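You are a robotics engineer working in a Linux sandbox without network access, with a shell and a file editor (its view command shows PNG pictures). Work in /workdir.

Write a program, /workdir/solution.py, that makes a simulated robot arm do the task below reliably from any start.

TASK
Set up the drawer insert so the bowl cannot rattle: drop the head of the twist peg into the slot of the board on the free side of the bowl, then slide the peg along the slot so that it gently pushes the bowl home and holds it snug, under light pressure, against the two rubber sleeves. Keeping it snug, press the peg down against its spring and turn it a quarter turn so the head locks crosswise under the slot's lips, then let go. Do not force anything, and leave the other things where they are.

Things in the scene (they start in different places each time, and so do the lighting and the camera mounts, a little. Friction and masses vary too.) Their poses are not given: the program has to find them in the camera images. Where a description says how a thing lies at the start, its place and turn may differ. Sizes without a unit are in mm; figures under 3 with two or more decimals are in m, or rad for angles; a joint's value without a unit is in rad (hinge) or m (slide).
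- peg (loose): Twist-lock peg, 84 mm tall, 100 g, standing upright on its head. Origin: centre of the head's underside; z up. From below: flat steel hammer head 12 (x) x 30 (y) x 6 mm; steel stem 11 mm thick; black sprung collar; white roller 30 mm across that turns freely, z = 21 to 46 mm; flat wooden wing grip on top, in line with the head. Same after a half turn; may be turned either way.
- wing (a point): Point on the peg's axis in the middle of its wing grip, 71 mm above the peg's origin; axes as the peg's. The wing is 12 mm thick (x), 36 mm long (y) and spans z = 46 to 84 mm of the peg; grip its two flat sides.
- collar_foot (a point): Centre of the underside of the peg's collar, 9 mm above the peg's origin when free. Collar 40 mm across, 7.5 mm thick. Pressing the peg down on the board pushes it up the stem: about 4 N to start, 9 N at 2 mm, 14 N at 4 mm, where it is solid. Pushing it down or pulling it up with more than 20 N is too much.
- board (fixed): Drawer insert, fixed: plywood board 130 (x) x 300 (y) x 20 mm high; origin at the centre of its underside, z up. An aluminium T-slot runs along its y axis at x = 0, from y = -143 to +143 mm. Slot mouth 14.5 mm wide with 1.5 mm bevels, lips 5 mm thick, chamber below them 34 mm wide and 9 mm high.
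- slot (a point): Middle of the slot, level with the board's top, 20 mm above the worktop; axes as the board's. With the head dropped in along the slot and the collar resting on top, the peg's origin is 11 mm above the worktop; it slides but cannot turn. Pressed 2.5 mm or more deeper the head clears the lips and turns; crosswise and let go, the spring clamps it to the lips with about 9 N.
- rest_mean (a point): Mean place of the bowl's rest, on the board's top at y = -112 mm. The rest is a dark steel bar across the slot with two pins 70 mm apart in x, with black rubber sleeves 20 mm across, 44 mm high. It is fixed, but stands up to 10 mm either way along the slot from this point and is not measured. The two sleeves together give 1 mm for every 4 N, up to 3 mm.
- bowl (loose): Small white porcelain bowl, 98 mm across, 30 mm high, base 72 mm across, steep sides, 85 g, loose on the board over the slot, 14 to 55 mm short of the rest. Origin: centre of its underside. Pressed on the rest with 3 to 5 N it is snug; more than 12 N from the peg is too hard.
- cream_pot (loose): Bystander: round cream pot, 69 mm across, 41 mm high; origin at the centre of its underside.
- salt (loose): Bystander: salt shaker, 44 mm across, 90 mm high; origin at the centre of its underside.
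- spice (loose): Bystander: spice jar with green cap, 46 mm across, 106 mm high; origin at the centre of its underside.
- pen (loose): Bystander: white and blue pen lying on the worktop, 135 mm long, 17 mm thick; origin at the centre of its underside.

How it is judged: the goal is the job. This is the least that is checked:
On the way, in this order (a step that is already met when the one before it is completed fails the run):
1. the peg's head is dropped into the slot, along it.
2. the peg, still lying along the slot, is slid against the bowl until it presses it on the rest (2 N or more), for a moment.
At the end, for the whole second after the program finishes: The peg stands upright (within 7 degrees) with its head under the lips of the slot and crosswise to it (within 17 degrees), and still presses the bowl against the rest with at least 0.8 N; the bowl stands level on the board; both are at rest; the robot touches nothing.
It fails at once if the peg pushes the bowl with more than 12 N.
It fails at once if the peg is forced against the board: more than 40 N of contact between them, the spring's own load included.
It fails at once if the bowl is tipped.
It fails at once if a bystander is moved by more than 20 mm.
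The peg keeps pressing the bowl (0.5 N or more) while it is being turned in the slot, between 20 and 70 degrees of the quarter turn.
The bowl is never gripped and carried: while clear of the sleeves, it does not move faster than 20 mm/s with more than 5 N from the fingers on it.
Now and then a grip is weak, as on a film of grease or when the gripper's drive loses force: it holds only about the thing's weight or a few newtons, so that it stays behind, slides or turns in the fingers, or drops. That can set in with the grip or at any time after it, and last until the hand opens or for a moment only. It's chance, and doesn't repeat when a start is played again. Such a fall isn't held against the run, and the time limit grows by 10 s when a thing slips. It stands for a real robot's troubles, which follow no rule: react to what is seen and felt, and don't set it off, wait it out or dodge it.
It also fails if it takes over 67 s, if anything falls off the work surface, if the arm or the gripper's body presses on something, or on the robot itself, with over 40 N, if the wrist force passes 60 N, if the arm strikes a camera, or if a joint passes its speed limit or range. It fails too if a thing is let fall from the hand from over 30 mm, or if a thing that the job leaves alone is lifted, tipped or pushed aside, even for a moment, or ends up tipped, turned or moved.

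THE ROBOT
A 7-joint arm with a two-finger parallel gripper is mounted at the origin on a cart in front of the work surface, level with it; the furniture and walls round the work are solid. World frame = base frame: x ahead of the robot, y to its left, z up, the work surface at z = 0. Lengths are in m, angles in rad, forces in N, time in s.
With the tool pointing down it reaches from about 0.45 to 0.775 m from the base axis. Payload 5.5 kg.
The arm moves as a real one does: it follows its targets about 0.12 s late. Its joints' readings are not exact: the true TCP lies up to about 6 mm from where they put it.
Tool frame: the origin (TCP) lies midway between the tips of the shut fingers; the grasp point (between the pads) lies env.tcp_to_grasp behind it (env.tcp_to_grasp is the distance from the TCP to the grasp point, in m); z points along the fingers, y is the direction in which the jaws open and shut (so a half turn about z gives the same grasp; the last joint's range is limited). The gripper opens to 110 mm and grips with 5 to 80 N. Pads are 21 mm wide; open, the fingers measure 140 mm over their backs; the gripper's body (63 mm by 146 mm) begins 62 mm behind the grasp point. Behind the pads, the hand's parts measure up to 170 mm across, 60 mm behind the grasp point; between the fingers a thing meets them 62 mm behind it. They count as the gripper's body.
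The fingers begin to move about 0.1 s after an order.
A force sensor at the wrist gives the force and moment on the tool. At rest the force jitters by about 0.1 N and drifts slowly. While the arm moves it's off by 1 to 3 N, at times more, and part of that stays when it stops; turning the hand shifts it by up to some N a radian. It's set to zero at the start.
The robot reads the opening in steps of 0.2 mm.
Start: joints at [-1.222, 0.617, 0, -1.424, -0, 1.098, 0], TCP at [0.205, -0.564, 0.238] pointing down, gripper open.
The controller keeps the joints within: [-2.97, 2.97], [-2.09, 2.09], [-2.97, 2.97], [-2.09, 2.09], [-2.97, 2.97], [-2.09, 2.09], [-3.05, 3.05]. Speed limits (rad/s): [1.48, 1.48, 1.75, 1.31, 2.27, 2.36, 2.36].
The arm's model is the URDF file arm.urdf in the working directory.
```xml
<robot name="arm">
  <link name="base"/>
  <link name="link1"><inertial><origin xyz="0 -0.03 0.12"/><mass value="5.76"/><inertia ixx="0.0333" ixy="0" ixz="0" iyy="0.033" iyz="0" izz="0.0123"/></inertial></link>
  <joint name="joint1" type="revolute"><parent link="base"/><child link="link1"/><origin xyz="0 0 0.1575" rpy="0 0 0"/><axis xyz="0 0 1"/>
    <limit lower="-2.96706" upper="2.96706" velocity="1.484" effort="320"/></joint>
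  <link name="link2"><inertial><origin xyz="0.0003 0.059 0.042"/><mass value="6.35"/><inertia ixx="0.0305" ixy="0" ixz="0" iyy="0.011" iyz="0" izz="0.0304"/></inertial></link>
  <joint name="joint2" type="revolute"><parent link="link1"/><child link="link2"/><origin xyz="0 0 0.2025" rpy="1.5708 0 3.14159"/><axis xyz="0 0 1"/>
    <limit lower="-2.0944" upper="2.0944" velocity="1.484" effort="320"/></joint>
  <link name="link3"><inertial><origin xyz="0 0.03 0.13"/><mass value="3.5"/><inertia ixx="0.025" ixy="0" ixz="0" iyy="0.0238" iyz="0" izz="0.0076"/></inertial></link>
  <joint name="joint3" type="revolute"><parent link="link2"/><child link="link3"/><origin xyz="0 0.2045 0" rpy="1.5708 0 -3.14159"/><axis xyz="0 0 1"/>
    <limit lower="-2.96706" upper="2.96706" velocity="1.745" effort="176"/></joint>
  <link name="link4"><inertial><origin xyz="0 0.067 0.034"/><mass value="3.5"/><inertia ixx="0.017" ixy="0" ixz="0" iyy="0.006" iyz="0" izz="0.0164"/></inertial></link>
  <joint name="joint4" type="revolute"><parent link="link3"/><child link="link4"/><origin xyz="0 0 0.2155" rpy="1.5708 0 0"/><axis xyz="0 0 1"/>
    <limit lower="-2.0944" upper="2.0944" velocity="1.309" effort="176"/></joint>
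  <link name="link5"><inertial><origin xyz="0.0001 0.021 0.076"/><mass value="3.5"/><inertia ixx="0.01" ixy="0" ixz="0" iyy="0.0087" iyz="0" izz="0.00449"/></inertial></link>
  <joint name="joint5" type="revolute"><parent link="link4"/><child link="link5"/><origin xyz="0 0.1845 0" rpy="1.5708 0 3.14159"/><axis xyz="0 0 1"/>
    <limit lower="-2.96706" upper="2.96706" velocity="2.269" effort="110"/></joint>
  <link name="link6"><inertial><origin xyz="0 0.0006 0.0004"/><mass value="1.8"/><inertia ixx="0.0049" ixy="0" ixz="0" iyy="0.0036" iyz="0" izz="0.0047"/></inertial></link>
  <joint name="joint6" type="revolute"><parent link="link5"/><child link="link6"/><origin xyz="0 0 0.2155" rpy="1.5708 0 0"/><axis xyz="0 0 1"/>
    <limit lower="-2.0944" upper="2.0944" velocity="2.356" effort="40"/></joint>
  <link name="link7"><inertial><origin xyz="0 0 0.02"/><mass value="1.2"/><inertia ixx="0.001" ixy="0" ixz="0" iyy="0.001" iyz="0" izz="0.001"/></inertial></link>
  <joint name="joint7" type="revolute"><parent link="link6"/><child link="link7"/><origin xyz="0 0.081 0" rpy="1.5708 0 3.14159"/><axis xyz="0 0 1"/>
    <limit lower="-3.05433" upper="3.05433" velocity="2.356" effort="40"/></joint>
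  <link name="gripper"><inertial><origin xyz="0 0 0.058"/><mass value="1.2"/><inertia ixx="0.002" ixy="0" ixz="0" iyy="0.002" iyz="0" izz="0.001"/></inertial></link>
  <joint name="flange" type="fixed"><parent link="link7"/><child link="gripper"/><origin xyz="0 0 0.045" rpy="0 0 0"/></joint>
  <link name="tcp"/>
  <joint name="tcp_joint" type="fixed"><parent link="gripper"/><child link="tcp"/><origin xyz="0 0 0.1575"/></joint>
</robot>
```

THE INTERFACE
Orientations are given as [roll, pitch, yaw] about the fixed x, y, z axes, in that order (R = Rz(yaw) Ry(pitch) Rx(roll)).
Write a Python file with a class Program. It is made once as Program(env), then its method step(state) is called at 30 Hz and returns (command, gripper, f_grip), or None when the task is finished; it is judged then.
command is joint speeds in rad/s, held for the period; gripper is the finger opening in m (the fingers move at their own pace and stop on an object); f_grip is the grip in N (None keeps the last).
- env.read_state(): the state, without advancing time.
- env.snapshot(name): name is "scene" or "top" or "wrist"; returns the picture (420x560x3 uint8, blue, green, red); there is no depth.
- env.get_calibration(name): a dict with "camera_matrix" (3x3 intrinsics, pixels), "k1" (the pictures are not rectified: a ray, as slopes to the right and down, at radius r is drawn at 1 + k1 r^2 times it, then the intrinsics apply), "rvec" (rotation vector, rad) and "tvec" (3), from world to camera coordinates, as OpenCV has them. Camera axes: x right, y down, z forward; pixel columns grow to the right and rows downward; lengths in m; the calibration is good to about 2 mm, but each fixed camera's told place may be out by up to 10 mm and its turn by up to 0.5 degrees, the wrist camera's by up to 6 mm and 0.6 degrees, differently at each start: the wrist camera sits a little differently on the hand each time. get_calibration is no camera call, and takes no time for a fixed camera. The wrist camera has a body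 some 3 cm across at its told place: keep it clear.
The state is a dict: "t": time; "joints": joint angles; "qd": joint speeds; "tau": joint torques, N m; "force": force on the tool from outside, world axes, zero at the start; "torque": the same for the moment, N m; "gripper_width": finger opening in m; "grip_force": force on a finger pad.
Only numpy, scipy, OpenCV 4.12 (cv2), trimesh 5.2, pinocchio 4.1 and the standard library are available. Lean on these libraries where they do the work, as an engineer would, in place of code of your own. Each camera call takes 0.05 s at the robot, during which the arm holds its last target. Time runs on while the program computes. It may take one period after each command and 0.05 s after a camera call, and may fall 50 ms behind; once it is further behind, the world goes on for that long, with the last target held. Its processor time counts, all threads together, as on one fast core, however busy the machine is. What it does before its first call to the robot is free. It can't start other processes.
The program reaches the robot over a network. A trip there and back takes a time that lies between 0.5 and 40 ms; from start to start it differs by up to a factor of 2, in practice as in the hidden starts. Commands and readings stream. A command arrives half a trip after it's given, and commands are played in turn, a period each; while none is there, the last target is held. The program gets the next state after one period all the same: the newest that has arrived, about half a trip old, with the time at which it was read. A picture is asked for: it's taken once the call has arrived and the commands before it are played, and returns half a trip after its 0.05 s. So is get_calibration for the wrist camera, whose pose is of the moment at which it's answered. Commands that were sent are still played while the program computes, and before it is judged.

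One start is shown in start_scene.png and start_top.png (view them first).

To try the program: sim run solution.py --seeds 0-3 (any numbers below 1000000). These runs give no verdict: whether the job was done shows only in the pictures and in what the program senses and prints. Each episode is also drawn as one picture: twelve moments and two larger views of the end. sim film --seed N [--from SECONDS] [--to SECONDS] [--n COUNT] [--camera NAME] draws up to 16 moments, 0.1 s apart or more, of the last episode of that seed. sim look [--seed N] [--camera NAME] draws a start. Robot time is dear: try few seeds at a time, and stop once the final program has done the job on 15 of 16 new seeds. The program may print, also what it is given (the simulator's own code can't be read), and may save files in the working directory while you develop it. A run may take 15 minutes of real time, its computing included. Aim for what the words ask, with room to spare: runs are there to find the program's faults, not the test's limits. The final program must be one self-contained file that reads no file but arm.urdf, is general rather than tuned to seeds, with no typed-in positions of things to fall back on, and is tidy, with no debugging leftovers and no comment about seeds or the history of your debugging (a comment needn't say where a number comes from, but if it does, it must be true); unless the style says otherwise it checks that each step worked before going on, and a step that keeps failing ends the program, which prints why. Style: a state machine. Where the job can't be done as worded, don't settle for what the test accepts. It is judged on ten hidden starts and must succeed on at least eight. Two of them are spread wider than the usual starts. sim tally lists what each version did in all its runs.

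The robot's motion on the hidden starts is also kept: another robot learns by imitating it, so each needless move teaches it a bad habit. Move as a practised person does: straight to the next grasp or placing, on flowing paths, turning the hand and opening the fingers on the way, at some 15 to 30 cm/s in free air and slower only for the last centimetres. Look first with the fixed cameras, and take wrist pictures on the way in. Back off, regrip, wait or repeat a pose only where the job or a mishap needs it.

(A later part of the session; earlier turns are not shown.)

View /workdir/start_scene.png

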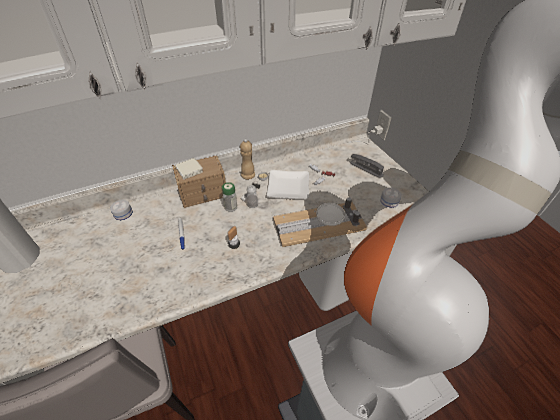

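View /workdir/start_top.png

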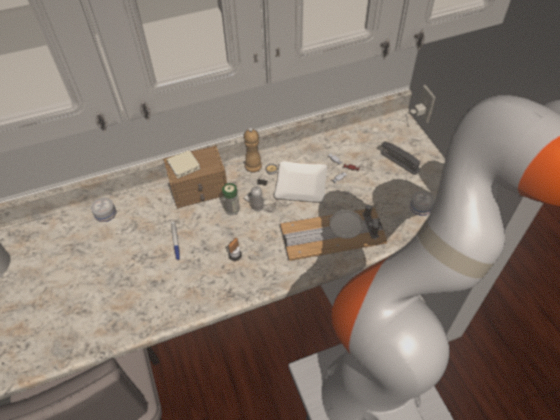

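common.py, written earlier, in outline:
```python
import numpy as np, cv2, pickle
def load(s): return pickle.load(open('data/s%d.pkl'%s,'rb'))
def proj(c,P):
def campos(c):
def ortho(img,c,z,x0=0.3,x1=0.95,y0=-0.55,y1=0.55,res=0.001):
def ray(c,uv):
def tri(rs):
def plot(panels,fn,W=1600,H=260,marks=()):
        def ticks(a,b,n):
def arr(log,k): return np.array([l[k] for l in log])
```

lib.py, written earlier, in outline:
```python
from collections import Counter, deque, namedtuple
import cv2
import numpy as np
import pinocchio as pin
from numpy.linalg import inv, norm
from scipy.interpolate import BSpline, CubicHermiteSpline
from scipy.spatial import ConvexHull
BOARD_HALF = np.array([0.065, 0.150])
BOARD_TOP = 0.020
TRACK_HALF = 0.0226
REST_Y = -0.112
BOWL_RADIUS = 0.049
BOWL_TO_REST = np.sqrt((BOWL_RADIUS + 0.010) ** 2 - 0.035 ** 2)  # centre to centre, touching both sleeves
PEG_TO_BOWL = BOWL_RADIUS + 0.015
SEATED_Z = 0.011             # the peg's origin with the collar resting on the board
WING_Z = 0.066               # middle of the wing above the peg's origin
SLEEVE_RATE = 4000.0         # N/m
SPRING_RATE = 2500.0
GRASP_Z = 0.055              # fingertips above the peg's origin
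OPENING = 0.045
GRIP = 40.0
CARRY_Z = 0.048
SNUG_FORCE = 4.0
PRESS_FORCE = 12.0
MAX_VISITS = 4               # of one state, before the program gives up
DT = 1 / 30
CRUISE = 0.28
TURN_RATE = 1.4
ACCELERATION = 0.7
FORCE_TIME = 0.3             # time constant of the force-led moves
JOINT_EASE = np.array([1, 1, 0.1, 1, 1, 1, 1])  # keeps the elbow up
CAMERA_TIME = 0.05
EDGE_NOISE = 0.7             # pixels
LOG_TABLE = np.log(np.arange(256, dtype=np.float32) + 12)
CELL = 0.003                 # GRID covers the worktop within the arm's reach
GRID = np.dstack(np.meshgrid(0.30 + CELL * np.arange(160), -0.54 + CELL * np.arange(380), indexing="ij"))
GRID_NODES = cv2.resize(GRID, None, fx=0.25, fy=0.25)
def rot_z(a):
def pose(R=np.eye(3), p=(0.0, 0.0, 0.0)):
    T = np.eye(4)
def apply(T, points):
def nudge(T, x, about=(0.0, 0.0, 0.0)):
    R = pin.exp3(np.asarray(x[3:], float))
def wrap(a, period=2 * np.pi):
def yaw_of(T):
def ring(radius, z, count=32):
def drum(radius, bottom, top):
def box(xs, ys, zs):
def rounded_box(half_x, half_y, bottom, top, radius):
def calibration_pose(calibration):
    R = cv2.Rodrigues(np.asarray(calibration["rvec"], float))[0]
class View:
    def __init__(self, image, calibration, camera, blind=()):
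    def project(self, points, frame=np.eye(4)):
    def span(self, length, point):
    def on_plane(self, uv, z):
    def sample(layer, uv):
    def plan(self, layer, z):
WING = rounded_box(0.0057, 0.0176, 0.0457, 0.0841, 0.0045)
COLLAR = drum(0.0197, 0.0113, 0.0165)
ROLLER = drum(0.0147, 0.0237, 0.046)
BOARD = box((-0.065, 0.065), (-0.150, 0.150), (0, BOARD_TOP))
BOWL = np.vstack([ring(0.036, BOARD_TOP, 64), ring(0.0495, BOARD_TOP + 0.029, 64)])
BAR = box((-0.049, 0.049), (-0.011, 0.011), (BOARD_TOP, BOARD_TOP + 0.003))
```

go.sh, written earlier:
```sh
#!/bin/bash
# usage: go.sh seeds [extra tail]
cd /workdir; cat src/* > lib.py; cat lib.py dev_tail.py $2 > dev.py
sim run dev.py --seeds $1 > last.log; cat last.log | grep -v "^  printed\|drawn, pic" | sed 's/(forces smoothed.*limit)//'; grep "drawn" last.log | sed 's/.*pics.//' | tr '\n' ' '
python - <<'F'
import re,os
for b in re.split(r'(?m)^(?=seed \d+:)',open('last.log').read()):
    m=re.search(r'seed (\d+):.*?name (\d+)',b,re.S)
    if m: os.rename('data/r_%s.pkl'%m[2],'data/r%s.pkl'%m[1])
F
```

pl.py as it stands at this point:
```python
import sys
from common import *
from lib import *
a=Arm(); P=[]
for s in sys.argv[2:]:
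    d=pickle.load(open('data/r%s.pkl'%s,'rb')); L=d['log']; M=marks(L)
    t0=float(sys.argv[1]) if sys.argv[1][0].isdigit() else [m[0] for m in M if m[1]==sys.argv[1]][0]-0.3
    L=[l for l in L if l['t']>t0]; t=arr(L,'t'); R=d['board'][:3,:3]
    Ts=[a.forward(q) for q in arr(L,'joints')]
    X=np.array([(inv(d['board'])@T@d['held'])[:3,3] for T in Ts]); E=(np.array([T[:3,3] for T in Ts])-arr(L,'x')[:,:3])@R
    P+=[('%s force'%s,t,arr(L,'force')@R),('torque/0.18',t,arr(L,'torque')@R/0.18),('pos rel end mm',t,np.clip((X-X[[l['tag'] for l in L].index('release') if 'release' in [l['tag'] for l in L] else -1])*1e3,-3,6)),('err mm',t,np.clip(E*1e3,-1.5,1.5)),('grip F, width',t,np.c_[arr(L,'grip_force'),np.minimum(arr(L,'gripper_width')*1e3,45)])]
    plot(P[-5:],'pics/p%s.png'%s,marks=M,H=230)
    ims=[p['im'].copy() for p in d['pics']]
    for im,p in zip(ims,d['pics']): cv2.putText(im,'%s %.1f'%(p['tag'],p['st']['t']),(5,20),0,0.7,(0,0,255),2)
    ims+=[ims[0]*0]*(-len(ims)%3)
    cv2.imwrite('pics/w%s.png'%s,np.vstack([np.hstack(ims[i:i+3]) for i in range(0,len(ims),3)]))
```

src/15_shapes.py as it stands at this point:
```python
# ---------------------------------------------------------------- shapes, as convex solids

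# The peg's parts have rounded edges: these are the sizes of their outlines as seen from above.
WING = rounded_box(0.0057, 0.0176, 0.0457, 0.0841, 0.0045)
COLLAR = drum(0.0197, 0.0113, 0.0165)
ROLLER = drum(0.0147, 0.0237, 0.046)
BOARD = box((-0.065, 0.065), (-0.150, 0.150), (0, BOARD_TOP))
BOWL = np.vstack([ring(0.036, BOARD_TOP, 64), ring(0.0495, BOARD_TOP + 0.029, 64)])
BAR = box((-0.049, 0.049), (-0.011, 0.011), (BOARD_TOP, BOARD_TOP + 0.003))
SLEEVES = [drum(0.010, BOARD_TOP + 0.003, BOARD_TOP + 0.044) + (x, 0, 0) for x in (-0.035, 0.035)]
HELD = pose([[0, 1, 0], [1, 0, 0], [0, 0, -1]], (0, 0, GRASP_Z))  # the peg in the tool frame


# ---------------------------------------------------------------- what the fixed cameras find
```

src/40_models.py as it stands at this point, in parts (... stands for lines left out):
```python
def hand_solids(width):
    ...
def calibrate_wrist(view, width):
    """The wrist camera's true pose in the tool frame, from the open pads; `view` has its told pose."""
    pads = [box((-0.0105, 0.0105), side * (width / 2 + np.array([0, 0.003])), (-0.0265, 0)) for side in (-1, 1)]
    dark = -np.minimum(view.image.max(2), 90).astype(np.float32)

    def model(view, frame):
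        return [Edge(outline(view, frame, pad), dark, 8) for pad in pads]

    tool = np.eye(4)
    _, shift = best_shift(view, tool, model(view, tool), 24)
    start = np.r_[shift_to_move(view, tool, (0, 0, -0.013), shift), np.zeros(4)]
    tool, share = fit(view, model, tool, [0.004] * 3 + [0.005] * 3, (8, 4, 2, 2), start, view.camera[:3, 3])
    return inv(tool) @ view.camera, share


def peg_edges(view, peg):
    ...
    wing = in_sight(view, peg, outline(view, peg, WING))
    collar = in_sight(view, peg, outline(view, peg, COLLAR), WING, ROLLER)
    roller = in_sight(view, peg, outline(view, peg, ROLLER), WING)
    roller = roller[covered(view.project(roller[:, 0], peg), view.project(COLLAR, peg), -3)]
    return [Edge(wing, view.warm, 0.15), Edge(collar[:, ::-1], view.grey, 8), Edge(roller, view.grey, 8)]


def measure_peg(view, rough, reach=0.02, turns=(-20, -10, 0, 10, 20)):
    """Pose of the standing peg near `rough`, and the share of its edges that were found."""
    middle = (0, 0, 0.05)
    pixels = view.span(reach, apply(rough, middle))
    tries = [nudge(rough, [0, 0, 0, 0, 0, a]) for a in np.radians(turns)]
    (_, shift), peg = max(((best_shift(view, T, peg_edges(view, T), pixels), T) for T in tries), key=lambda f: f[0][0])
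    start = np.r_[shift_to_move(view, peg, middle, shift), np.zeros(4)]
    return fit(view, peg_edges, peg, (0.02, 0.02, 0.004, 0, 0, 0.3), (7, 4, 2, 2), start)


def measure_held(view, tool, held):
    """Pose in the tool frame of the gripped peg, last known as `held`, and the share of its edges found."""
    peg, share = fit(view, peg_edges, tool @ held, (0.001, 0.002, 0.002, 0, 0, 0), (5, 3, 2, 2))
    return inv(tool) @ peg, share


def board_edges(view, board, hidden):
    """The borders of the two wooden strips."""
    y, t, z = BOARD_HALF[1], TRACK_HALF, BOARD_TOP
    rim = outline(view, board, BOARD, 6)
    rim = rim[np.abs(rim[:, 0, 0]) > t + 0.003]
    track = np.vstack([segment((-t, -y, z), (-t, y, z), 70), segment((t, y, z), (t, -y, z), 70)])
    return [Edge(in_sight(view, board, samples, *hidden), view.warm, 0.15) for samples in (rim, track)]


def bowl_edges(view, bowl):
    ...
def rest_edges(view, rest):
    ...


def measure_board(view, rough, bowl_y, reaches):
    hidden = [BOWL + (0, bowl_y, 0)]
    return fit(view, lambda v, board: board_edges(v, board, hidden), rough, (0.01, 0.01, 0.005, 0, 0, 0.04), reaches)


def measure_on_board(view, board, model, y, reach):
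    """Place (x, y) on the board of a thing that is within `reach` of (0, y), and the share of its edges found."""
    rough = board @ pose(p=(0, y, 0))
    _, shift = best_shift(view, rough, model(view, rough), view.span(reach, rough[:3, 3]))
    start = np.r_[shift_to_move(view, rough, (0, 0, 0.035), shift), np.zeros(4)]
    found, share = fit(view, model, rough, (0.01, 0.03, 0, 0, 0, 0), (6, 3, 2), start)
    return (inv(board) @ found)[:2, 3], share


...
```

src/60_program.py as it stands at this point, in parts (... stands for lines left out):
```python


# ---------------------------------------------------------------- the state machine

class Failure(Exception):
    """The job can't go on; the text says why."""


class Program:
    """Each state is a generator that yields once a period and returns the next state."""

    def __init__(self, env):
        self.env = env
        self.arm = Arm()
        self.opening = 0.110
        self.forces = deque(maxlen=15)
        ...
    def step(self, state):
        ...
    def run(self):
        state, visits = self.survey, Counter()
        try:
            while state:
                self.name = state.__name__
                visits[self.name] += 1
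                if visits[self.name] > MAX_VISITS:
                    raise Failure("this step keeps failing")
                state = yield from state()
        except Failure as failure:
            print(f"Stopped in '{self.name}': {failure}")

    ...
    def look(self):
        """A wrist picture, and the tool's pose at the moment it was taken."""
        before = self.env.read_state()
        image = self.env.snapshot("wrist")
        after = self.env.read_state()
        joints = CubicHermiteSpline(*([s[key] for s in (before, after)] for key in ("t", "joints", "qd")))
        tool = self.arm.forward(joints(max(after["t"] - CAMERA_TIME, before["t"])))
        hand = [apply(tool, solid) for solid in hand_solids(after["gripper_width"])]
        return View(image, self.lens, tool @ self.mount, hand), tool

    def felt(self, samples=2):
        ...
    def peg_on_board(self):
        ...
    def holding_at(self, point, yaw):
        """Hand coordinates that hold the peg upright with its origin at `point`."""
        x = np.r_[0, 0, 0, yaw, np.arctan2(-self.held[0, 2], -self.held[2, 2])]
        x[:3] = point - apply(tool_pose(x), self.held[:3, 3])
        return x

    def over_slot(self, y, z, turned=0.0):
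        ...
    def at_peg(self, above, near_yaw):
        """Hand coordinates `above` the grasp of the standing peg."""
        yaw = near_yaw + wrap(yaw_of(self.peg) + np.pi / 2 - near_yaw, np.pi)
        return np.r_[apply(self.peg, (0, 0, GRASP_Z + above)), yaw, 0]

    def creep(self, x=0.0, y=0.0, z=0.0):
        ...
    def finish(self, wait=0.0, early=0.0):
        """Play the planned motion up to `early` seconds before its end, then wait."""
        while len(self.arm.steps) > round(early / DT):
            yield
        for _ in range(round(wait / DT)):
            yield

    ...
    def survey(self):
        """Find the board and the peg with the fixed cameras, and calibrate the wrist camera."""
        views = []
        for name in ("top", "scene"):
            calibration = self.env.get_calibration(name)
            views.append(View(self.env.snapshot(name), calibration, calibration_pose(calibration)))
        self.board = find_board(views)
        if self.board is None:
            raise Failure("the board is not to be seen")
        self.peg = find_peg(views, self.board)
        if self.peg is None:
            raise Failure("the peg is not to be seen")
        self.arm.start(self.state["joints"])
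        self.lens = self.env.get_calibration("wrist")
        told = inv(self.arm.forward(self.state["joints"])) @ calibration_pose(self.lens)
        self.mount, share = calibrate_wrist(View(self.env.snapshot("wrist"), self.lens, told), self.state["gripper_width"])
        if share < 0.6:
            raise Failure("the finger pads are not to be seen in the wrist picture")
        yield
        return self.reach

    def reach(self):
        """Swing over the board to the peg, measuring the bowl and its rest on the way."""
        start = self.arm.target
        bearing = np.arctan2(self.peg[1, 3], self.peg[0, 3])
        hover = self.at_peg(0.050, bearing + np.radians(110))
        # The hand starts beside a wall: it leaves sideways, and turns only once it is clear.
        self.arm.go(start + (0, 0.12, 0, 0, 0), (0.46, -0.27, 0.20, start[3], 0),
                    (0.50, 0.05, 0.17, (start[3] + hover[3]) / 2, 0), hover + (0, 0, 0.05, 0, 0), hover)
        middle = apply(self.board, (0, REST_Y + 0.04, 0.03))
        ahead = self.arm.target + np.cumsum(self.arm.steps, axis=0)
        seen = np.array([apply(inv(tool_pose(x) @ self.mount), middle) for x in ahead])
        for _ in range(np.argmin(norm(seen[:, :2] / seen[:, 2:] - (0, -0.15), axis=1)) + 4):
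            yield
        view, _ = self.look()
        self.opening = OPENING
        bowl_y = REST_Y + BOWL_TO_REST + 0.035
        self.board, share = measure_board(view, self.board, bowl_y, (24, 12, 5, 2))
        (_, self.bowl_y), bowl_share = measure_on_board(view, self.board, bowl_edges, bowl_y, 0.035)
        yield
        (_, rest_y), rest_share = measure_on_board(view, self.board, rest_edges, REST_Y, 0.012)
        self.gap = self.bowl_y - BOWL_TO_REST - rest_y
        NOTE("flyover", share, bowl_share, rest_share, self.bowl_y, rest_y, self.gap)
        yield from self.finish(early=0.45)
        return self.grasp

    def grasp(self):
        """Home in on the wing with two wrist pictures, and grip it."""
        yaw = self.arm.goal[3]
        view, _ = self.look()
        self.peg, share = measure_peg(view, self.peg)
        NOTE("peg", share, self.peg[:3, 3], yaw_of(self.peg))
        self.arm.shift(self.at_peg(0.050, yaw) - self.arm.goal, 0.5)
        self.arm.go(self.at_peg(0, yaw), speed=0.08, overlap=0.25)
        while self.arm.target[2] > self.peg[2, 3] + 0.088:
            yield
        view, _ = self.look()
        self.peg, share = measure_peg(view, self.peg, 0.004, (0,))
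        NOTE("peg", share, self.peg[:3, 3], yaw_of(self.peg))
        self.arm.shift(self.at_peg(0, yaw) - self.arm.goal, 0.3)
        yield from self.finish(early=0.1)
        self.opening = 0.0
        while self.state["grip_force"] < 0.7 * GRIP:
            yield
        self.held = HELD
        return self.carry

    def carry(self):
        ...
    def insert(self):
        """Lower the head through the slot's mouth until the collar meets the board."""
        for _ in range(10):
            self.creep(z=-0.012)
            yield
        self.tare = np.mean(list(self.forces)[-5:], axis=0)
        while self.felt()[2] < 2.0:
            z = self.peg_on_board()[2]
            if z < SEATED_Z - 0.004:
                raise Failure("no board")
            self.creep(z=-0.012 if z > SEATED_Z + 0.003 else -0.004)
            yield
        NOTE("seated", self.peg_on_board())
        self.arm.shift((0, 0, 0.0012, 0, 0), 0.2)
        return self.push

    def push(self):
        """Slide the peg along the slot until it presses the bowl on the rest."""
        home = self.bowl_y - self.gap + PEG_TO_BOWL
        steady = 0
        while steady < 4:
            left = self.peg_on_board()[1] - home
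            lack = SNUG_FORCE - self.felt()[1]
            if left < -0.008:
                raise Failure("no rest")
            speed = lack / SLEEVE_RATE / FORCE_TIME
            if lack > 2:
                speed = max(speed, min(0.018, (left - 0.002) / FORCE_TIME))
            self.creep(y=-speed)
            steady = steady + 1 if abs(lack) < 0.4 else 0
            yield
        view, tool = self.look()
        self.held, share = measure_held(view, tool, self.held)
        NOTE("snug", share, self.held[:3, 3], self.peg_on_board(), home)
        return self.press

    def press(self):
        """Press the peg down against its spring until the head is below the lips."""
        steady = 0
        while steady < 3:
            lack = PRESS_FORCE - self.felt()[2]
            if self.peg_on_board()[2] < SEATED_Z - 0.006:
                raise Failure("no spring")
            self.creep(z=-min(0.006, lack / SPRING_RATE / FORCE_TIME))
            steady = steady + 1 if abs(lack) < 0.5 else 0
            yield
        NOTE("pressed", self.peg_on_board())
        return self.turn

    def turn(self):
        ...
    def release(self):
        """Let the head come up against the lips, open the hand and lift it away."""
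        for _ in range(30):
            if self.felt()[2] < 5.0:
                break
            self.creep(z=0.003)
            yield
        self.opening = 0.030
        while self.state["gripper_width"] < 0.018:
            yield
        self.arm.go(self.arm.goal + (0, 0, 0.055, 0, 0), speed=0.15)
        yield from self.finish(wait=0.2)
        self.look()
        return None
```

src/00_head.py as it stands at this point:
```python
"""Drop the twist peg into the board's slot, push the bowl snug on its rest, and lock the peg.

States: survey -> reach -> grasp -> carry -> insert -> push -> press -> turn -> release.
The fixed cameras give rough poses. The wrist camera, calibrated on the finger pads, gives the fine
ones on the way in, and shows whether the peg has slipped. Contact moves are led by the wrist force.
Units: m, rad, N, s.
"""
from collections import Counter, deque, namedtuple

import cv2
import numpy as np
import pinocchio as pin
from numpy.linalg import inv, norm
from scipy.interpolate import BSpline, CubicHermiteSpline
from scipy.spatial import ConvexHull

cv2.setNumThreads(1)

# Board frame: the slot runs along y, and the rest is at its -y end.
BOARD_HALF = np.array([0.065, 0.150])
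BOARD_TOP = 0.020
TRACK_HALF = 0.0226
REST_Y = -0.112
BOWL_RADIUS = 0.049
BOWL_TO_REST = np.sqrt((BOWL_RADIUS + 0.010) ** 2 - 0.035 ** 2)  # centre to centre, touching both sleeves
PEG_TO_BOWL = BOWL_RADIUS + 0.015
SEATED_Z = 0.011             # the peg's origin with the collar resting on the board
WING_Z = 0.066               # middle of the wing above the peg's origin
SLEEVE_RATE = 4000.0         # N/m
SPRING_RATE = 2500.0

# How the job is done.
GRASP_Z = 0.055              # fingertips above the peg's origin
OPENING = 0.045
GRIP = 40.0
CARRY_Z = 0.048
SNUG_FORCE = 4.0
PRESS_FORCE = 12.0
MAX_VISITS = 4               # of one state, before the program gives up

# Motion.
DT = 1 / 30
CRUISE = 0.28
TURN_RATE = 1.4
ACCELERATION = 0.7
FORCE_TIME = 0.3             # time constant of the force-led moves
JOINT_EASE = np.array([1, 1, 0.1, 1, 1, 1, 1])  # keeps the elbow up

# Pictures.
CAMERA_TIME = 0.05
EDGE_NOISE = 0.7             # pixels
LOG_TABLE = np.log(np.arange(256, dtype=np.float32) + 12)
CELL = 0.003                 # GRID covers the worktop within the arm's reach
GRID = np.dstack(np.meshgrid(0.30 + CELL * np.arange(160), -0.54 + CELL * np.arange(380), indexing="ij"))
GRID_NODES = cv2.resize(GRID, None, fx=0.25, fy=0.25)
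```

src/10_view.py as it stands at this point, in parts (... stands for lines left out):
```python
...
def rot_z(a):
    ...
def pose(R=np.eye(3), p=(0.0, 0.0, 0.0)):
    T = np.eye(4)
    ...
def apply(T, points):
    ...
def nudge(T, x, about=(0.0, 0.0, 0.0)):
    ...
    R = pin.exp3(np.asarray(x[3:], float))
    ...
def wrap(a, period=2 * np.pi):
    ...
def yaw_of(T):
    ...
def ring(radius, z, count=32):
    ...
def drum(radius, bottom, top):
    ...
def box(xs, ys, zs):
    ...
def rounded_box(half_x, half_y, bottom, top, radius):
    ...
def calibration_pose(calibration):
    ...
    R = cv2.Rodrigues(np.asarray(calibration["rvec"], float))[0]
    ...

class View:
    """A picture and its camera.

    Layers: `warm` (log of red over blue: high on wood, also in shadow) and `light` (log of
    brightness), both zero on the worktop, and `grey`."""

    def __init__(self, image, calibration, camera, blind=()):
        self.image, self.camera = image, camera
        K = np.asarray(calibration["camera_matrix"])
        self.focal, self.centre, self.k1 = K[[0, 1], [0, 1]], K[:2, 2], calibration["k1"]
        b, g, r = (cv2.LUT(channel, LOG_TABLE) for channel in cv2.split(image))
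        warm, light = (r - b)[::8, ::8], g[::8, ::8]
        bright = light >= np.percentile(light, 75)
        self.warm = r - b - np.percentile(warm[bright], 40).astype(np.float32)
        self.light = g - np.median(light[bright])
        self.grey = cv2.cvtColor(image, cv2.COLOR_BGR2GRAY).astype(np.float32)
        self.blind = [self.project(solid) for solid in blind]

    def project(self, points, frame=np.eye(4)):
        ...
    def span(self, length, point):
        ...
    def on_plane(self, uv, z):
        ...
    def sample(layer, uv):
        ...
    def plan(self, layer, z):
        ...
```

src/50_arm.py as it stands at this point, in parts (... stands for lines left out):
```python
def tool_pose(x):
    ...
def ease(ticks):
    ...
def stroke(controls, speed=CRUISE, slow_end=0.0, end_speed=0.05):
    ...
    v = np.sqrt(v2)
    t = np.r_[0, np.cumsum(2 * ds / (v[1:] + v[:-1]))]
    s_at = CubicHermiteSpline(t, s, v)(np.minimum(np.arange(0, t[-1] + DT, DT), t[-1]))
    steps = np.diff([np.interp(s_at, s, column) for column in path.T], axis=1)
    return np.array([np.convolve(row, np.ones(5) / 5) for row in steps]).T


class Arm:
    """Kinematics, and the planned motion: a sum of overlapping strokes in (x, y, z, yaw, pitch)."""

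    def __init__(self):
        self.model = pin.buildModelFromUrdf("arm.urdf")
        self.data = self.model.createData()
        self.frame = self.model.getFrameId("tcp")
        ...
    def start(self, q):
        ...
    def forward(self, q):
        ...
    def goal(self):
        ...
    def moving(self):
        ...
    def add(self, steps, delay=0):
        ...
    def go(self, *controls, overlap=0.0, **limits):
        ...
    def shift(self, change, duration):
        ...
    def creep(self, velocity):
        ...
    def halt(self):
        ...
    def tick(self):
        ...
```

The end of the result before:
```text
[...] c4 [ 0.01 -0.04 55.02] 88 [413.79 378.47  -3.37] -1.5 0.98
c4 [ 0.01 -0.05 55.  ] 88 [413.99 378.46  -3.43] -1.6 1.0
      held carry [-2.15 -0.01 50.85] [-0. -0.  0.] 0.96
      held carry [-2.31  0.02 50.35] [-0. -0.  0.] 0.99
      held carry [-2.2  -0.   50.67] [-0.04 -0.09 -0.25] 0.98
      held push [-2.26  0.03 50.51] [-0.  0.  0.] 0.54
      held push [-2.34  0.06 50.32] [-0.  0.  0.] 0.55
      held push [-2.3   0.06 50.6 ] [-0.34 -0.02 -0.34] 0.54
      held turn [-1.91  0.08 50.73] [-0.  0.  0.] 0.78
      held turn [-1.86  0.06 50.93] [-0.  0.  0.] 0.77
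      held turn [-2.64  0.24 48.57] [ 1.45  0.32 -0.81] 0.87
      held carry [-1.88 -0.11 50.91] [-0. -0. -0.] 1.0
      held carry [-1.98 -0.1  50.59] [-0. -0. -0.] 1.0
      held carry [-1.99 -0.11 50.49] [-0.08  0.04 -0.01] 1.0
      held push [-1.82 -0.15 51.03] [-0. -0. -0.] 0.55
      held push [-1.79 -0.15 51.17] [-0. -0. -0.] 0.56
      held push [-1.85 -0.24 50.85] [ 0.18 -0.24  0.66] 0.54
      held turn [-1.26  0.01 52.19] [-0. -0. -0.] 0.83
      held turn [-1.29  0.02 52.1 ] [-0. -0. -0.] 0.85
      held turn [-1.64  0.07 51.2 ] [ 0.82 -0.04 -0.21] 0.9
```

```bash
cd /workdir; cat > t6.py <<'E'
from common import *
from lib import *
for s in(0,1):
    d=pickle.load(open('data/r%s.pkl'%s,'rb')); L=[l for l in d['log'] if l['tag']=='push'][20:]; R=d['board'][:3,:3]
    F=arr(L,'force')@R; T=arr(L,'torque')@R
    print(np.polyfit(T[:,0],F[:,1],1)**[-1,1], T[:20].mean(0),F[:20].mean(0))
E
python t6.py
python - <<'E'
s=open('src/15_shapes.py').read()
s=s.replace('''0.0457, 0.0841, 0.0045)''','0.0478, 0.0862, 0.0045)').replace('0.0113, 0.0165','0.0134, 0.0180').replace('0.0237, 0.046','0.0258, 0.047')
s=s.replace("# The peg's parts have rounded edges: these are the sizes of their outlines as seen from above.","# The peg's parts have rounded edges: these solids are fitted to their outlines in wrist pictures.")
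open('src/15_shapes.py','w').write(s)
s=open('src/40_models.py').read()
a=s.index('def measure_peg'); b=s.index('def board_edges')
s=s[:a]+'''def measure_peg(view, rough, reach, turns=(0,), height=0.002):
    """Pose of the standing peg near `rough`, and the share of its edges that were found."""
    middle = (0, 0, 0.05)
    pixels = view.span(reach, apply(rough, middle))
    tries = [nudge(rough, [0, 0, 0, 0, 0, a]) for a in np.radians(turns)]
    (_, shift), peg = max(((best_shift(view, T, peg_edges(view, T), pixels), T) for T in tries), key=lambda f: f[0][0])
    start = np.r_[shift_to_move(view, peg, middle, shift), np.zeros(4)]
    return fit(view, peg_edges, peg, (0.02, 0.02, height, 0, 0, 0.3), (7, 4, 2, 2), start)


def measure_held(view, tool, held, height=0.001):
    """Pose in the tool frame of the gripped peg, last known as `held`; None if it is not there."""
    pads = (0, 0, GRASP_Z + 0.013)
    peg, share = fit(view, peg_edges, tool @ held, (0.0005, 0.003, height, 0, 0, 0), (5, 3, 2, 2))
    if share < 0.8:
        tries = [nudge(tool @ HELD, [0, 0, -slide, tilt, 0, 0], pads)
                 for slide in np.arange(-0.006, 0.025, 0.006) for tilt in np.radians(np.arange(-32, 33, 8))]
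        ranked = sorted(((*best_shift(view, T, peg_edges(view, T), 12), T) for T in tries), key=lambda f: -f[0])
        fits = [fit(view, peg_edges, T, (0.0005, 0.01, 0.01, 0.2, 0, 0), (8, 5, 3, 2, 2),
                    np.r_[0, shift_to_move(view, T, (0, 0, 0.04), shift)[1], np.zeros(4)], pads) for _, shift, T in ranked[:4]]
        peg, share = max([(peg, share + 0.1), *fits], key=lambda f: f[1])
    NOTE("  held", share, (inv(tool) @ peg)[:3, 3] * 1e3, np.degrees(pitch_of(inv(tool) @ peg)))
    return inv(tool) @ peg if share > 0.55 else None


def pitch_of(held):
    """How far the hand must lean to hold the peg upright."""
    return np.arctan2(-held[0, 2], -held[2, 2])


def slipped(held, before, limit):
    """Whether the peg's ends have moved in the hand by more than `limit`."""
    ends = [(0, 0, 0), (0, 0, WING_Z)]
    return held is None or norm(apply(held, ends) - apply(before, ends), axis=1).max() > limit


'''+s[b:]
s=s.replace("box((-0.0105, 0.0105), side * (width / 2 + np.array([0, 0.003])), (-0.0265, 0))","box((-0.0102, 0.0108), side * (width / 2 + np.array([0, 0.003])), (-0.0265, 0))") if 0 else s
open('src/40_models.py','w').write(s)
E
cat > src/60_program.py <<'E'


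# ---------------------------------------------------------------- the state machine

class Failure(Exception):
    """The job can't go on; the text says why."""


class Program:
    """Each state is a generator that yields once a period and returns the next state."""

    def __init__(self, env):
        self.env = env
        self.arm = Arm()
        self.opening = 0.110
        self.wrenches = deque(maxlen=12)
        self.tare = np.zeros(6)
        self.held = HELD         # the peg's pose in the tool frame
        self.bowl_y = REST_Y + BOWL_TO_REST + 0.035
        self.gap = None          # how far the bowl is from the sleeves
        self.snug = None         # the peg's place along the slot with the bowl snug
        self.machine = self.run()

    def step(self, state):
        self.state = state
        self.wrenches.append(np.r_[state["force"], state["torque"]])
        try:
            next(self.machine)
        except StopIteration:
            return None
        return self.arm.tick(), self.opening, GRIP

    def run(self):
        state, visits = self.survey, Counter()
        try:
            while state:
                self.name = state.__name__
                visits[self.name] += 1
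                if visits[self.name] > MAX_VISITS:
                    raise Failure("this step keeps failing")
                state = yield from state()
        except Failure as failure:
            print(f"Stopped in '{self.name}': {failure}")

    # ------------------------------------------------------------ sensing

    def look(self):
        """A wrist picture, and the tool's pose at the moment it was taken."""
        before = self.env.read_state()
        image = self.env.snapshot("wrist")
        after = self.env.read_state()
        joints = CubicHermiteSpline(*([s[key] for s in (before, after)] for key in ("t", "joints", "qd")))
        tool = self.arm.forward(joints(max(after["t"] - CAMERA_TIME, before["t"])))
        view = View(image, self.lens, tool @ self.mount)
        view.hide(tool, *hand_solids(after["gripper_width"]))
        return view, tool

    def look_at_peg(self):
        """As look(), for a peg in the slot, where the bowl may hide part of it."""
        view, tool = self.look()
        view.hide(self.board, BOWL + (0, self.bowl_y, 0))
        return view, tool

    def felt(self, samples=2):
        """Force on the peg in the board's axes, and the moment about z.

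        The sideways forces come from the wrist's moments, which motion disturbs far less."""
        wrench = np.mean(list(self.wrenches)[-samples:], axis=0) - self.tare
        force, moment = wrench.reshape(2, 3) @ self.board[:3, :3]
        return np.array([-moment[1] / LEVER, moment[0] / LEVER, force[2], moment[2]])

    def grip_holds(self):
        return abs(self.state["gripper_width"] - WING_THICKNESS) < 0.0015 and self.state["grip_force"] > 0.5 * GRIP

    def hand_empty(self):
        return self.state["gripper_width"] < 0.6 * WING_THICKNESS

    def held_peg(self):
        """The gripped peg's pose now."""
        return self.arm.forward(self.state["joints"]) @ self.held

    def on_board(self, T):
        return apply(inv(self.board), T[:3, 3])

    def turned(self, peg):
        """The peg's angle to the slot, from -45 to 135 degrees."""
        return np.pi / 4 + wrap(yaw_of(peg) - yaw_of(self.board) - np.pi / 4, np.pi)

    # ------------------------------------------------------------ aiming

    def holding_at(self, point, yaw):
        """Hand coordinates that hold the peg upright with its origin at `point`."""
        x = np.r_[0, 0, 0, yaw, pitch_of(self.held)]
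        x[:3] = point - apply(tool_pose(x), self.held[:3, 3])
        return x

    def slot_yaw(self):
        """The hand's yaw with the peg along the slot and the camera on the bowl's side."""
        return np.pi + wrap(yaw_of(self.board) - np.pi / 2)

    def over_entry(self, z):
        """Hand coordinates that hold the peg at height z over the slot, a little short of the bowl."""
        return self.holding_at(apply(self.board, (0, self.bowl_y + PEG_TO_BOWL + ENTRY_GAP, z)), self.slot_yaw())

    def at_peg(self, above, near_yaw):
        """Hand coordinates `above` the grasp of the standing peg."""
        yaw = near_yaw + wrap(yaw_of(self.peg) + np.pi / 2 - near_yaw, np.pi)
        return np.r_[apply(self.peg, (0, 0, GRASP_Z + above)), yaw, 0]

    def creep(self, x=0.0, y=0.0, z=0.0):
        """One period of motion at a velocity given in the board's axes."""
        self.arm.creep(self.board[:3, :3] @ (x, y, z))

    def finish(self, wait=0.0, early=0.0):
        """Play the planned motion up to `early` seconds before its end, then wait."""
        while len(self.arm.steps) > round(early / DT):
            yield
        for _ in range(round(wait / DT)):
            yield

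    def open_hand(self):
        self.opening = OPENING
        for _ in range(30):
            yield
            if self.state["gripper_width"] > 0.7 * OPENING:
                return
        raise Failure("the hand does not open")

    def close_hand(self):
        """Close on the wing; tells whether the grip holds."""
        self.opening = 0.0
        for _ in range(20):
            yield
            if self.grip_holds():
                return True
        return False

    # ------------------------------------------------------------ states: the job

    def survey(self):
        """Find the board and the peg with the fixed cameras, and calibrate the wrist camera."""
        views = []
        for name in ("top", "scene"):
            calibration = self.env.get_calibration(name)
            views.append(View(self.env.snapshot(name), calibration, calibration_pose(calibration)))
        self.arm.start(self.state["joints"])
        self.lens = self.env.get_calibration("wrist")
        told = inv(self.arm.forward(self.state["joints"])) @ calibration_pose(self.lens)
        self.mount = calibrate_wrist(View(self.env.snapshot("wrist"), self.lens, told), self.state["gripper_width"])
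        self.board = find_board(views)
        self.peg = None if self.board is None else find_peg(views, self.board)
        for name, found in (("finger pads", self.mount), ("board", self.board), ("peg", self.peg)):
            if found is None:
                print(f"Can't see the {name}")
                yield
                return self.survey
        return self.reach

    def reach(self):
        """Swing over the board to the peg, measuring the bowl and its rest on the way."""
        start = self.arm.target
        bearing = np.arctan2(self.peg[1, 3], self.peg[0, 3])
        hover = self.at_peg(HOVER, bearing + np.radians(110))
        # The hand starts beside a wall: it leaves sideways, and turns only once it is clear.
        self.arm.go(start + (0, 0.12, 0, 0, 0), (0.46, -0.27, 0.20, start[3], 0),
                    (0.50, 0.05, 0.17, (start[3] + hover[3]) / 2, 0), hover + (0, 0, 0.06, 0, 0), hover)
        middle = apply(self.board, (0, REST_Y + 0.04, 0.03))
        ahead = self.arm.target + np.cumsum(self.arm.steps, axis=0)
        seen = np.array([apply(inv(tool_pose(x) @ self.mount), middle) for x in ahead])
        for _ in range(np.argmin(norm(seen[:, :2] / seen[:, 2:] - (0, -0.15), axis=1)) + LAG_TICKS):
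            yield
        view, _ = self.look()
        self.opening = OPENING
        board, share = measure_board(view, self.board, self.bowl_y, (24, 12, 5, 2))
        if share > 0.3:
            self.board = board
        bowl_y = measure_along_slot(view, self.board, bowl_edges, self.bowl_y, 0.035)
        yield
        rest_y = measure_along_slot(view, self.board, rest_edges, REST_Y, 0.012)
        if bowl_y is not None:
            self.bowl_y = bowl_y
            self.gap = None if rest_y is None else bowl_y - BOWL_TO_REST - rest_y
        NOTE("flyover", share, self.bowl_y, rest_y or 9, self.gap or 9)
        self.peg[2, 3] = self.board[2, 3]
        yield from self.finish(early=0.33)
        return self.grasp

    def grasp(self):
        """Home in on the wing with two wrist pictures, and grip it."""
        yaw = self.arm.goal[3]
        peg, share = measure_peg(self.look()[0], self.peg, 0.02, (-24, -12, 0, 12, 24))
        NOTE("peg", share, peg[:3, 3], yaw_of(peg))
        if share < 0.55:
            return self.search
        self.peg = peg
        self.arm.shift(self.at_peg(HOVER, yaw) - self.arm.goal, 0.45)
        self.arm.go(self.at_peg(0, yaw), speed=0.08, overlap=0.25)
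        while self.arm.target[2] > self.peg[2, 3] + 0.085:
            yield
        peg, share = measure_peg(self.look()[0], self.peg, 0.004, height=0.001)
        NOTE("peg", share, peg[:3, 3], yaw_of(peg))
        if share > 0.55:
            self.peg = peg
            self.arm.shift(self.at_peg(0, yaw) - self.arm.goal, 0.3)
        yield from self.finish(early=0.1)
        self.held = HELD
        return self.carry if (yield from self.close_hand()) else self.regrip

    def carry(self):
        """Lift the peg and bring it over the slot."""
        here, entry = self.arm.goal, self.over_entry(BOARD_TOP + 0.005)
        up, over = here.copy(), self.over_entry(CARRY_Z + 0.008)
        up[2] = max(over[2], here[2] + 0.03)
        self.arm.go(0.35 * here + 0.65 * up, up, 0.75 * up + 0.25 * over, 0.2 * up + 0.8 * over,
                    over, (over + entry) / 2, entry, slow_end=0.02, end_speed=0.04)
        while norm(self.arm.goal[:3] - self.arm.target[:3]) > 0.016:
            yield
            if self.hand_empty():
                return self.search
        return self.aim

    def aim(self):
        """Measure the peg in the hand, the slot and the bowl in one picture, and line the peg up."""
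        view, tool = self.look()
        held = measure_held(view, tool, self.held)
        if held is None:
            return self.search
        moved, self.held = slipped(held, self.held, 0.004), held
        view.hide(tool @ held, COLLAR, ROLLER, WING)
        board, share = measure_board(view, self.board, self.bowl_y, (12, 5, 2))
        bowl_y = measure_along_slot(view, board, bowl_edges, self.bowl_y, 0.008)
        NOTE("slot", share, board[:3, 3], bowl_y or 9)
        if share < 0.4 or bowl_y is None:
            self.arm.halt()
            self.arm.go(self.over_entry(CARRY_Z))
            yield from self.finish(wait=0.15)
            return self.aim
        self.board, self.bowl_y = board, bowl_y
        self.arm.shift(self.over_entry(BOARD_TOP + 0.005) - self.arm.goal, 0.6 if moved else 0.35)
        yield from self.finish(early=0.15)
        return self.insert

    def insert(self):
        """Lower the head through the slot's mouth until the collar meets the board."""
        for _ in range(8):
            self.creep(z=-0.012)
            yield
        self.tare = np.mean(list(self.wrenches)[-4:], axis=0)
        while self.felt()[2] < 2.2:
            z = self.on_board(self.held_peg())[2]
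            if self.hand_empty():
                return self.search
            if z < SEATED_Z - 0.004:
                return self.regrip
            self.creep(x=give_way(self.felt()[0]), z=-0.012 if z > SEATED_Z + 0.003 else -0.004)
            yield
        rise = SEATED_Z - self.on_board(self.held_peg())[2]
        NOTE("seated", self.on_board(self.held_peg()) * 1e3)
        self.arm.shift((0, 0, 0.0012, 0, 0), 0.2)
        yield
        view, tool = self.look_at_peg()
        if abs(rise) < 0.0025:
            held = measure_held(view, tool, nudge(self.held, (0, 0, rise, 0, 0, 0)), height=0.0002)
            if slipped(held, HELD, 0.005) or not self.grip_holds():
                return self.regrip
            self.held = held
            return self.push
        held = measure_held(view, tool, self.held)
        if held is not None and self.on_board(tool @ held)[2] < BOARD_TOP - 0.004:
            self.held = held
            return self.regrip
        self.arm.go(self.arm.goal + (0, 0, 0.012, 0, 0))
        yield from self.finish(wait=0.1)
        return self.aim

    def push(self):
        """Slide the peg along the slot until it presses the bowl on the rest."""
        if self.gap is None:
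            earliest, latest = REST_Y + BOWL_TO_REST + PEG_TO_BOWL + np.array([0.015, -0.020])
        else:
            earliest, latest = self.bowl_y - self.gap + PEG_TO_BOWL + np.array([0.002, -0.006])
        steady = 0
        while steady < 4:
            y = self.on_board(self.held_peg())[1]
            if y < self.bowl_y + PEG_TO_BOWL:
                advance = self.bowl_y + PEG_TO_BOWL - y
                self.bowl_y, self.gap = self.bowl_y - advance, None if self.gap is None else self.gap - advance
            side, pushing, up, _ = self.felt()
            if y < latest or not self.grip_holds():
                return self.regrip
            speed = (SNUG_FORCE - pushing) / SLEEVE_RATE / FORCE_TIME
            if pushing < 2:
                speed = max(speed, min(PUSH_SPEED, (y - earliest) / FORCE_TIME))
            self.creep(x=give_way(side), y=-speed, z=give_way(max(up, 0)))
            steady = steady + 1 if abs(SNUG_FORCE - pushing) < 0.3 else 0
            yield
        NOTE("snug", self.on_board(self.held_peg()) * 1e3, (y - earliest + 0.002) * 1e3, self.felt(4))
        if slipped(measure_held(*self.look_at_peg(), self.held, height=0.0002), self.held, 0.0008):
            return self.regrip
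        self.snug = self.on_board(self.held_peg())[1]
        return self.press

    def press(self):
        """Press the peg down against its spring until the head is below the lips."""
        start = self.on_board(self.held_peg())[2]
        steady = 0
        while steady < 2:
            lack = PRESS_FORCE - self.felt()[2]
            if self.on_board(self.held_peg())[2] < start - 0.0055 or not self.grip_holds():
                return self.regrip
            self.creep(z=-min(0.006, lack / SPRING_RATE / FORCE_TIME))
            steady = steady + 1 if abs(lack) < 0.5 else 0
            yield
        NOTE("pressed", self.on_board(self.held_peg()) * 1e3, self.felt())
        return self.turn

    def turn(self):
        """Turn the peg about its own axis until it is crosswise, keeping the bowl snug."""
        point, yaw = apply(tool_pose(self.arm.goal), self.held[:3, 3]), self.arm.goal[3]
        angle = self.slot_yaw() + np.pi / 2 - yaw
        shares = np.r_[0, np.cumsum(ease(15 + 25 * abs(angle)))]
        self.arm.add(np.diff([self.holding_at(point, yaw + a) for a in angle * shares], axis=0))
        for _ in range(len(shares) + LAG_TICKS):
            side, pushing, up, twist = self.felt(3)
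            if up < PRESS_FORCE - 4.5 or abs(twist) > 0.25 or not self.grip_holds():
                return self.regrip
            self.creep(x=give_way(side), y=give_way(pushing - SNUG_FORCE, 0.5))
            yield
        NOTE("turned", self.on_board(self.held_peg()) * 1e3, self.felt())
        return self.release

    def release(self):
        """Let the head come up against the lips, open the hand and lift it away."""
        for _ in range(45):
            spring = self.felt(1)[2]
            if spring < CLAMP_FORCE - 1.5:
                break
            self.creep(z=max(0.0008, (spring - CLAMP_FORCE) / SPRING_RATE / 0.4))
            yield
        self.peg = self.held_peg()
        yield from self.open_hand()
        self.arm.go(self.arm.goal + (0, 0, HOVER, 0, 0), speed=0.15)
        yield from self.finish(wait=0.1)
        return self.check

    def check(self):
        """See that the peg stands locked where the bowl was snug."""
        peg, share = measure_peg(self.look_at_peg()[0], self.peg, 0.004, (-15, 0, 15), height=0.001)
        NOTE("final", share, self.on_board(peg) * 1e3, np.degrees(self.turned(peg)), self.snug * 1e3)
        yield
        return None

    # ------------------------------------------------------------ states: after a mishap

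    def regrip(self):
        raise Failure("regrip")
        yield

    def search(self):
        raise Failure("search")
        yield
E
python - <<'E'
s=open('src/00_head.py').read()
s=s.replace("SLEEVE_RATE","WING_THICKNESS = 0.012\nCLAMP_FORCE = 9.0\nSLEEVE_RATE").replace("PRESS_FORCE = 12.0","PRESS_FORCE = 12.8").replace("CARRY_Z = 0.048","HOVER = 0.050\nCARRY_Z = 0.048\nENTRY_GAP = 0.015\nPUSH_SPEED = 0.018").replace("FORCE_TIME = 0.3 ","LAG_TICKS = 4\nLEVER = 0.205\nFORCE_TIME = 0.25")
open('src/00_head.py','w').write(s)
s=open('src/10_view.py').read()
s=s.replace(", blind=()):","):").replace("self.blind = [self.project(solid) for solid in blind]\n",'''self.blind = []

    def hide(self, frame, *solids):
        """Leave what lies behind these solids out of later fits."""
        self.blind += [self.project(solid, frame) for solid in solids]
''')
open('src/10_view.py','w').write(s)
s=open('src/40_models.py').read()
s=s.replace("return inv(tool) @ view.camera, share","return inv(tool) @ view.camera if share > 0.6 else None")
s=s.replace('''def measure_on_board(view, board, model, y, reach):
    """Place (x, y) on the board of a thing that is within `reach` of (0, y), and the share of its edges found."""''','''def measure_along_slot(view, board, model, y, reach):
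    """Place along the slot of a thing that is within `reach` of y; None if it is not seen."""''').replace("    return (inv(board) @ found)[:2, 3], share",'    NOTE("  along", share, (inv(board) @ found)[:2, 3]*1e3)\n    return (inv(board) @ found)[1, 3] if share > 0.25 else None')
open('src/40_models.py','w').write(s)
s=open('src/50_arm.py').read()
s=s.replace('''class Arm:''','''def give_way(force, free=2.0):
    """Slow velocity that relieves the part of `force` beyond `free` newtons."""
    return np.clip((force - np.clip(force, -free, free)) * 0.001, -0.004, 0.004)


class Arm:''')
open('src/50_arm.py','w').write(s)
E
./go.sh 0-5
```

```text
[ 0.2089711  -0.02455924] [ 0.03284445 -0.01214571 -0.00445681] [ 0.47892283  0.17603583 -0.91563775]
[0.2119736 0.0508418] [0.03646431 0.00053727 0.00463535] [ 0.19674659  0.10926657 -0.87072945]
seed 0: ran (11.32 s, 0.17 s of it while the program computed)
  peaks : {'wrist_N': 6.11, 'joint_speed': 0.49}
    0.00 -> reach
    2.56   along 0.8904 [  0.2408 -20.6838]
    2.65   along 0.5743 [  -0.0033 -104.7459]
    2.65 flyover 0.5579 -0.0207 -0.1047 0.0366
    3.88 peg 0.9647 [ 0.3925  0.2236 -0.0047] -0.0139
    3.88 -> grasp
    4.53 peg 1.0 [ 0.3922  0.2231 -0.0044] -0.0241
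    5.22 -> carry
    6.88   held 1.0 [-0.1321  0.009  55.3832] 0.0
    6.88   along 0.8977 [  0.3058 -21.5915]
    6.88 slot 0.7812 [ 0.4856 -0.0852 -0.0053] -0.0216
    6.88 -> aim
    7.30 -> insert
    8.77 seated [-0.0389 57.3813 11.3142]
    8.80   held 0.963 [-0.0067 -0.0287 55.6664] 0.0
    8.80 -> push
    Stopped in 'regrip': regrip
    10.02 -> regrip
    name 545364
seed 1: ran (20.17 s, 0.18 s of it while the program computed)
  peaks : {'wrist_N': 12.4, 'joint_speed': 0.68}
    0.00 -> reach
    2.61   along 0.974 [  0.5167 -39.3253]
    2.69   along 0.52 [   0.1107 -112.8153]
    2.69 flyover 0.5766 -0.0393 -0.1128 0.026
    4.42 peg 1.0 [ 0.4782  0.3837 -0.0059] 0.6807
    4.42 -> grasp
    5.08 peg 0.9912 [ 0.4783  0.3834 -0.0053] 0.686
    5.76 -> carry
    7.99   held 0.9737 [-0.0258 -0.1392 55.0988] -0.0
    7.99   along 0.8977 [  0.5555 -40.5157]
    7.99 slot 0.8172 [ 0.4711 -0.095  -0.0054] -0.0405
    7.99 -> aim
    8.41 -> insert
    9.74 seated [ 0.0079 38.4703 11.8623]
    9.78   held 0.9605 [ 0.3268 -0.1687 55.9314] -0.0
    9.78 -> push
    14.03 snug [-0.1024 -5.2616 12.1795] -2.7439 [-0.1703  3.7892  0.8911 -0.004 ]
    14.03   held 1.0 [ 0.2818 -0.1426 55.9278] 0.0
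    14.03 -> press
    15.05 pressed [-0.0459 -5.3191  7.851 ] [-2.5596  4.8659 12.7244 -0.0009]
    15.05 -> turn
    17.02 turned [ 0.0248 -5.1364  7.7883] [-1.0187  4.3604 12.6143 -0.0369]
    17.02 -> release
    18.78 final 0.7629 [-0.1155 -4.5955  8.9597] 90.1686 -5.2616
    18.78 -> check
    name 877247
seed 2: ran (20.6 s, 0.28 s of it while the program computed)
  peaks : {'wrist_N': 12.14, 'joint_speed': 0.68}
    0.00 -> reach
    2.63   along 0.7671 [ -2.1387 -26.4909]
    2.72   along 0.5922 [  -0.247  -107.3595]
    2.72 flyover 0.6495 -0.0265 -0.1074 0.0334
    4.48 peg 0.8293 [ 0.3851  0.4004 -0.0071] -1.6347
    4.48 -> grasp
    5.13 peg 0.8393 [ 0.3854  0.3991 -0.0068] -1.5904
    5.82 -> carry
    7.98   held 0.9333 [-0.0935 -0.1141 54.4039] 0.0
    7.98   along 0.9222 [ -1.9981 -27.3915]
    7.98 slot 0.7812 [ 0.4764 -0.0591 -0.0057] -0.0274
    7.98 -> aim
    8.40 -> insert
    9.97 seated [ 0.0691 51.5877 10.9567]
    10.00   held 0.8533 [-0.098  -0.1313 54.3286] 0.0
    10.00 -> push
    14.22 snug [ 0.0211  1.6776 12.2682] -1.5353 [-0.1457  3.828   0.5542 -0.0036]
    14.22   held 0.8949 [-0.1016 -0.0533 54.3174] 0.0
    14.22 -> press
    15.35 pressed [0.1152 1.7019 7.9986] [-2.2856  3.3034 12.8296 -0.0049]
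    15.35 -> turn
    17.32 turned [0.2787 1.7043 7.952 ] [-0.6488  3.7975 12.4042 -0.0286]
    17.32 -> release
    19.22 final 0.7449 [0.1776 2.2342 9.1646] 90.5793 1.6776
    19.22 -> check
    name 893148
seed 3: ran (20.42 s, 0.17 s of it while the program computed)
  peaks : {'wrist_N': 13.26, 'joint_speed': 0.68}
    0.00 -> reach
    2.37   along 0.9221 [  2.051  -37.5855]
    2.45   along 0.5568 [  -0.069  -112.6533]
    2.45 flyover 0.5691 -0.0376 -0.1127 0.0276
    3.98 peg 1.0 [ 0.5055  0.2693 -0.006 ] 1.1951
    3.98 -> grasp
    4.63 peg 1.0 [ 0.5054  0.2689 -0.0061] 1.1882
    5.32 -> carry
    7.32   held 1.0 [-0.2197 -0.0514 54.8507] 0.0
    7.32   along 0.8488 [  1.9108 -38.6632]
    7.32 slot 0.8276 [ 0.4971 -0.1382 -0.0055] -0.0387
    7.32 -> aim
    7.73 -> insert
    9.30 seated [-0.0147 40.3352 10.9246]
    9.33   held 0.9868 [-0.1985 -0.1038 54.7713] 0.0
    9.33 -> push
    13.79 snug [-0.1541 -4.5568 12.0604] -2.3529 [-0.0951  3.8407  0.017  -0.007 ]
    13.79   held 1.0 [-0.3499 -0.0445 54.7682] -0.0
    13.79 -> press
    14.84 pressed [ 0.0055 -4.6548  7.6197] [-2.5343  4.5455 12.7792 -0.0139]
    14.84 -> turn
    16.81 turned [ 0.1795 -4.5399  7.5969] [-0.7216  4.3021 12.0609 -0.0238]
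    16.81 -> release
    19.04 final 0.8788 [-0.1757 -3.8976  8.4394] 89.6724 -4.5568
    19.04 -> check
    name 345486
seed 4: ran (20.82 s, 0.17 s of it while the program computed)
  peaks : {'wrist_N': 12.53, 'joint_speed': 0.68}
    0.00 -> reach
    2.90   along 0.9189 [  3.0207 -28.9835]
    2.98   along 0.5455 [  -0.0514 -113.6968]
    2.98 flyover 0.5889 -0.029 -0.1137 0.0372
    4.38 peg 0.9881 [ 0.4141  0.3791 -0.0056] -0.0143
    4.38 -> grasp
    5.03 peg 0.9818 [ 0.4139  0.3787 -0.0053] -0.0184
    5.72 -> carry
    7.58   held 1.0 [-0.271  -0.0255 54.8739] 0.0
    7.58   along 0.7907 [  2.95   -30.5535]
    7.58 slot 0.8118 [ 0.4683  0.0067 -0.0055] -0.0306
    7.58 -> aim
    8.00 -> insert
    9.33 seated [-0.038  48.4014 11.8418]
    9.37   held 1.0 [ 0.0011 -0.0948 55.6849] -0.0
    9.37 -> push
    14.48 snug [-0.0858 -6.7198 12.2402] -2.9449 [-0.3086  3.8448  0.1641  0.0035]
    14.48   held 0.973 [-0.0201 -0.0998 55.66  ] 0.0
    14.48 -> press
    15.50 pressed [ 0.0512 -6.7072  7.8825] [-2.5627  2.9542 12.9401  0.0125]
    15.50 -> turn
    17.47 turned [ 0.1457 -6.7024  7.8408] [-1.2384  4.4848 12.6667 -0.0209]
    17.47 -> release
    19.43 final 0.7474 [-0.4799 -5.9857  9.0023] 90.1854 -6.7198
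    19.43 -> check
    name 665310
seed 5: ran (19.89 s, 0.17 s of it while the program computed)
  peaks : {'wrist_N': 12.77, 'joint_speed': 0.68}
    0.00 -> reach
    2.53   along 0.7465 [ -3.9208 -19.1743]
    2.62   along 0.5556 [  -0.1261 -115.5965]
    2.62 flyover 0.5506 -0.0192 -0.1156 0.0489
    3.82 peg 0.9762 [ 0.5056  0.2144 -0.0063] 0.3238
    3.82 -> grasp
    4.47 peg 0.9636 [ 0.5055  0.2139 -0.0055] 0.3269
    5.15 -> carry
    6.68   held 1.0 [-0.2078 -0.0472 54.7889] -0.0
    6.68   along 0.8415 [ -3.9418 -21.1842]
    6.68 slot 0.8171 [ 0.4762 -0.0807 -0.0056] -0.0212
    6.68 -> aim
    7.10 -> insert
    8.47 seated [-0.0056 57.8207 11.7251]
    8.50   held 1.0 [ 0.0174 -0.1346 55.4743] -0.0
    8.50 -> push
    13.62 snug [-0.0635 -6.2006 12.1692] -0.0875 [0.256  4.2156 0.0512 0.0005]
    13.62   held 0.973 [-0.0045 -0.084  55.4474] -0.0
    13.62 -> press
    14.61 pressed [-0.0025 -6.2099  7.8445] [-2.5116  4.2247 12.7103  0.0043]
    14.61 -> turn
    16.57 turned [ 0.0638 -6.1135  7.7506] [-0.8931  4.3063 12.3462 -0.0432]
    16.57 -> release
    18.51 final 0.8571 [-0.3606 -5.2265  8.0068] 89.5932 -6.2006
    18.51 -> check
    name 165803
6 run
film_35_0.png film_35_1.png film_35_2.png film_35_3.png film_35_4.png film_35_5.png
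```

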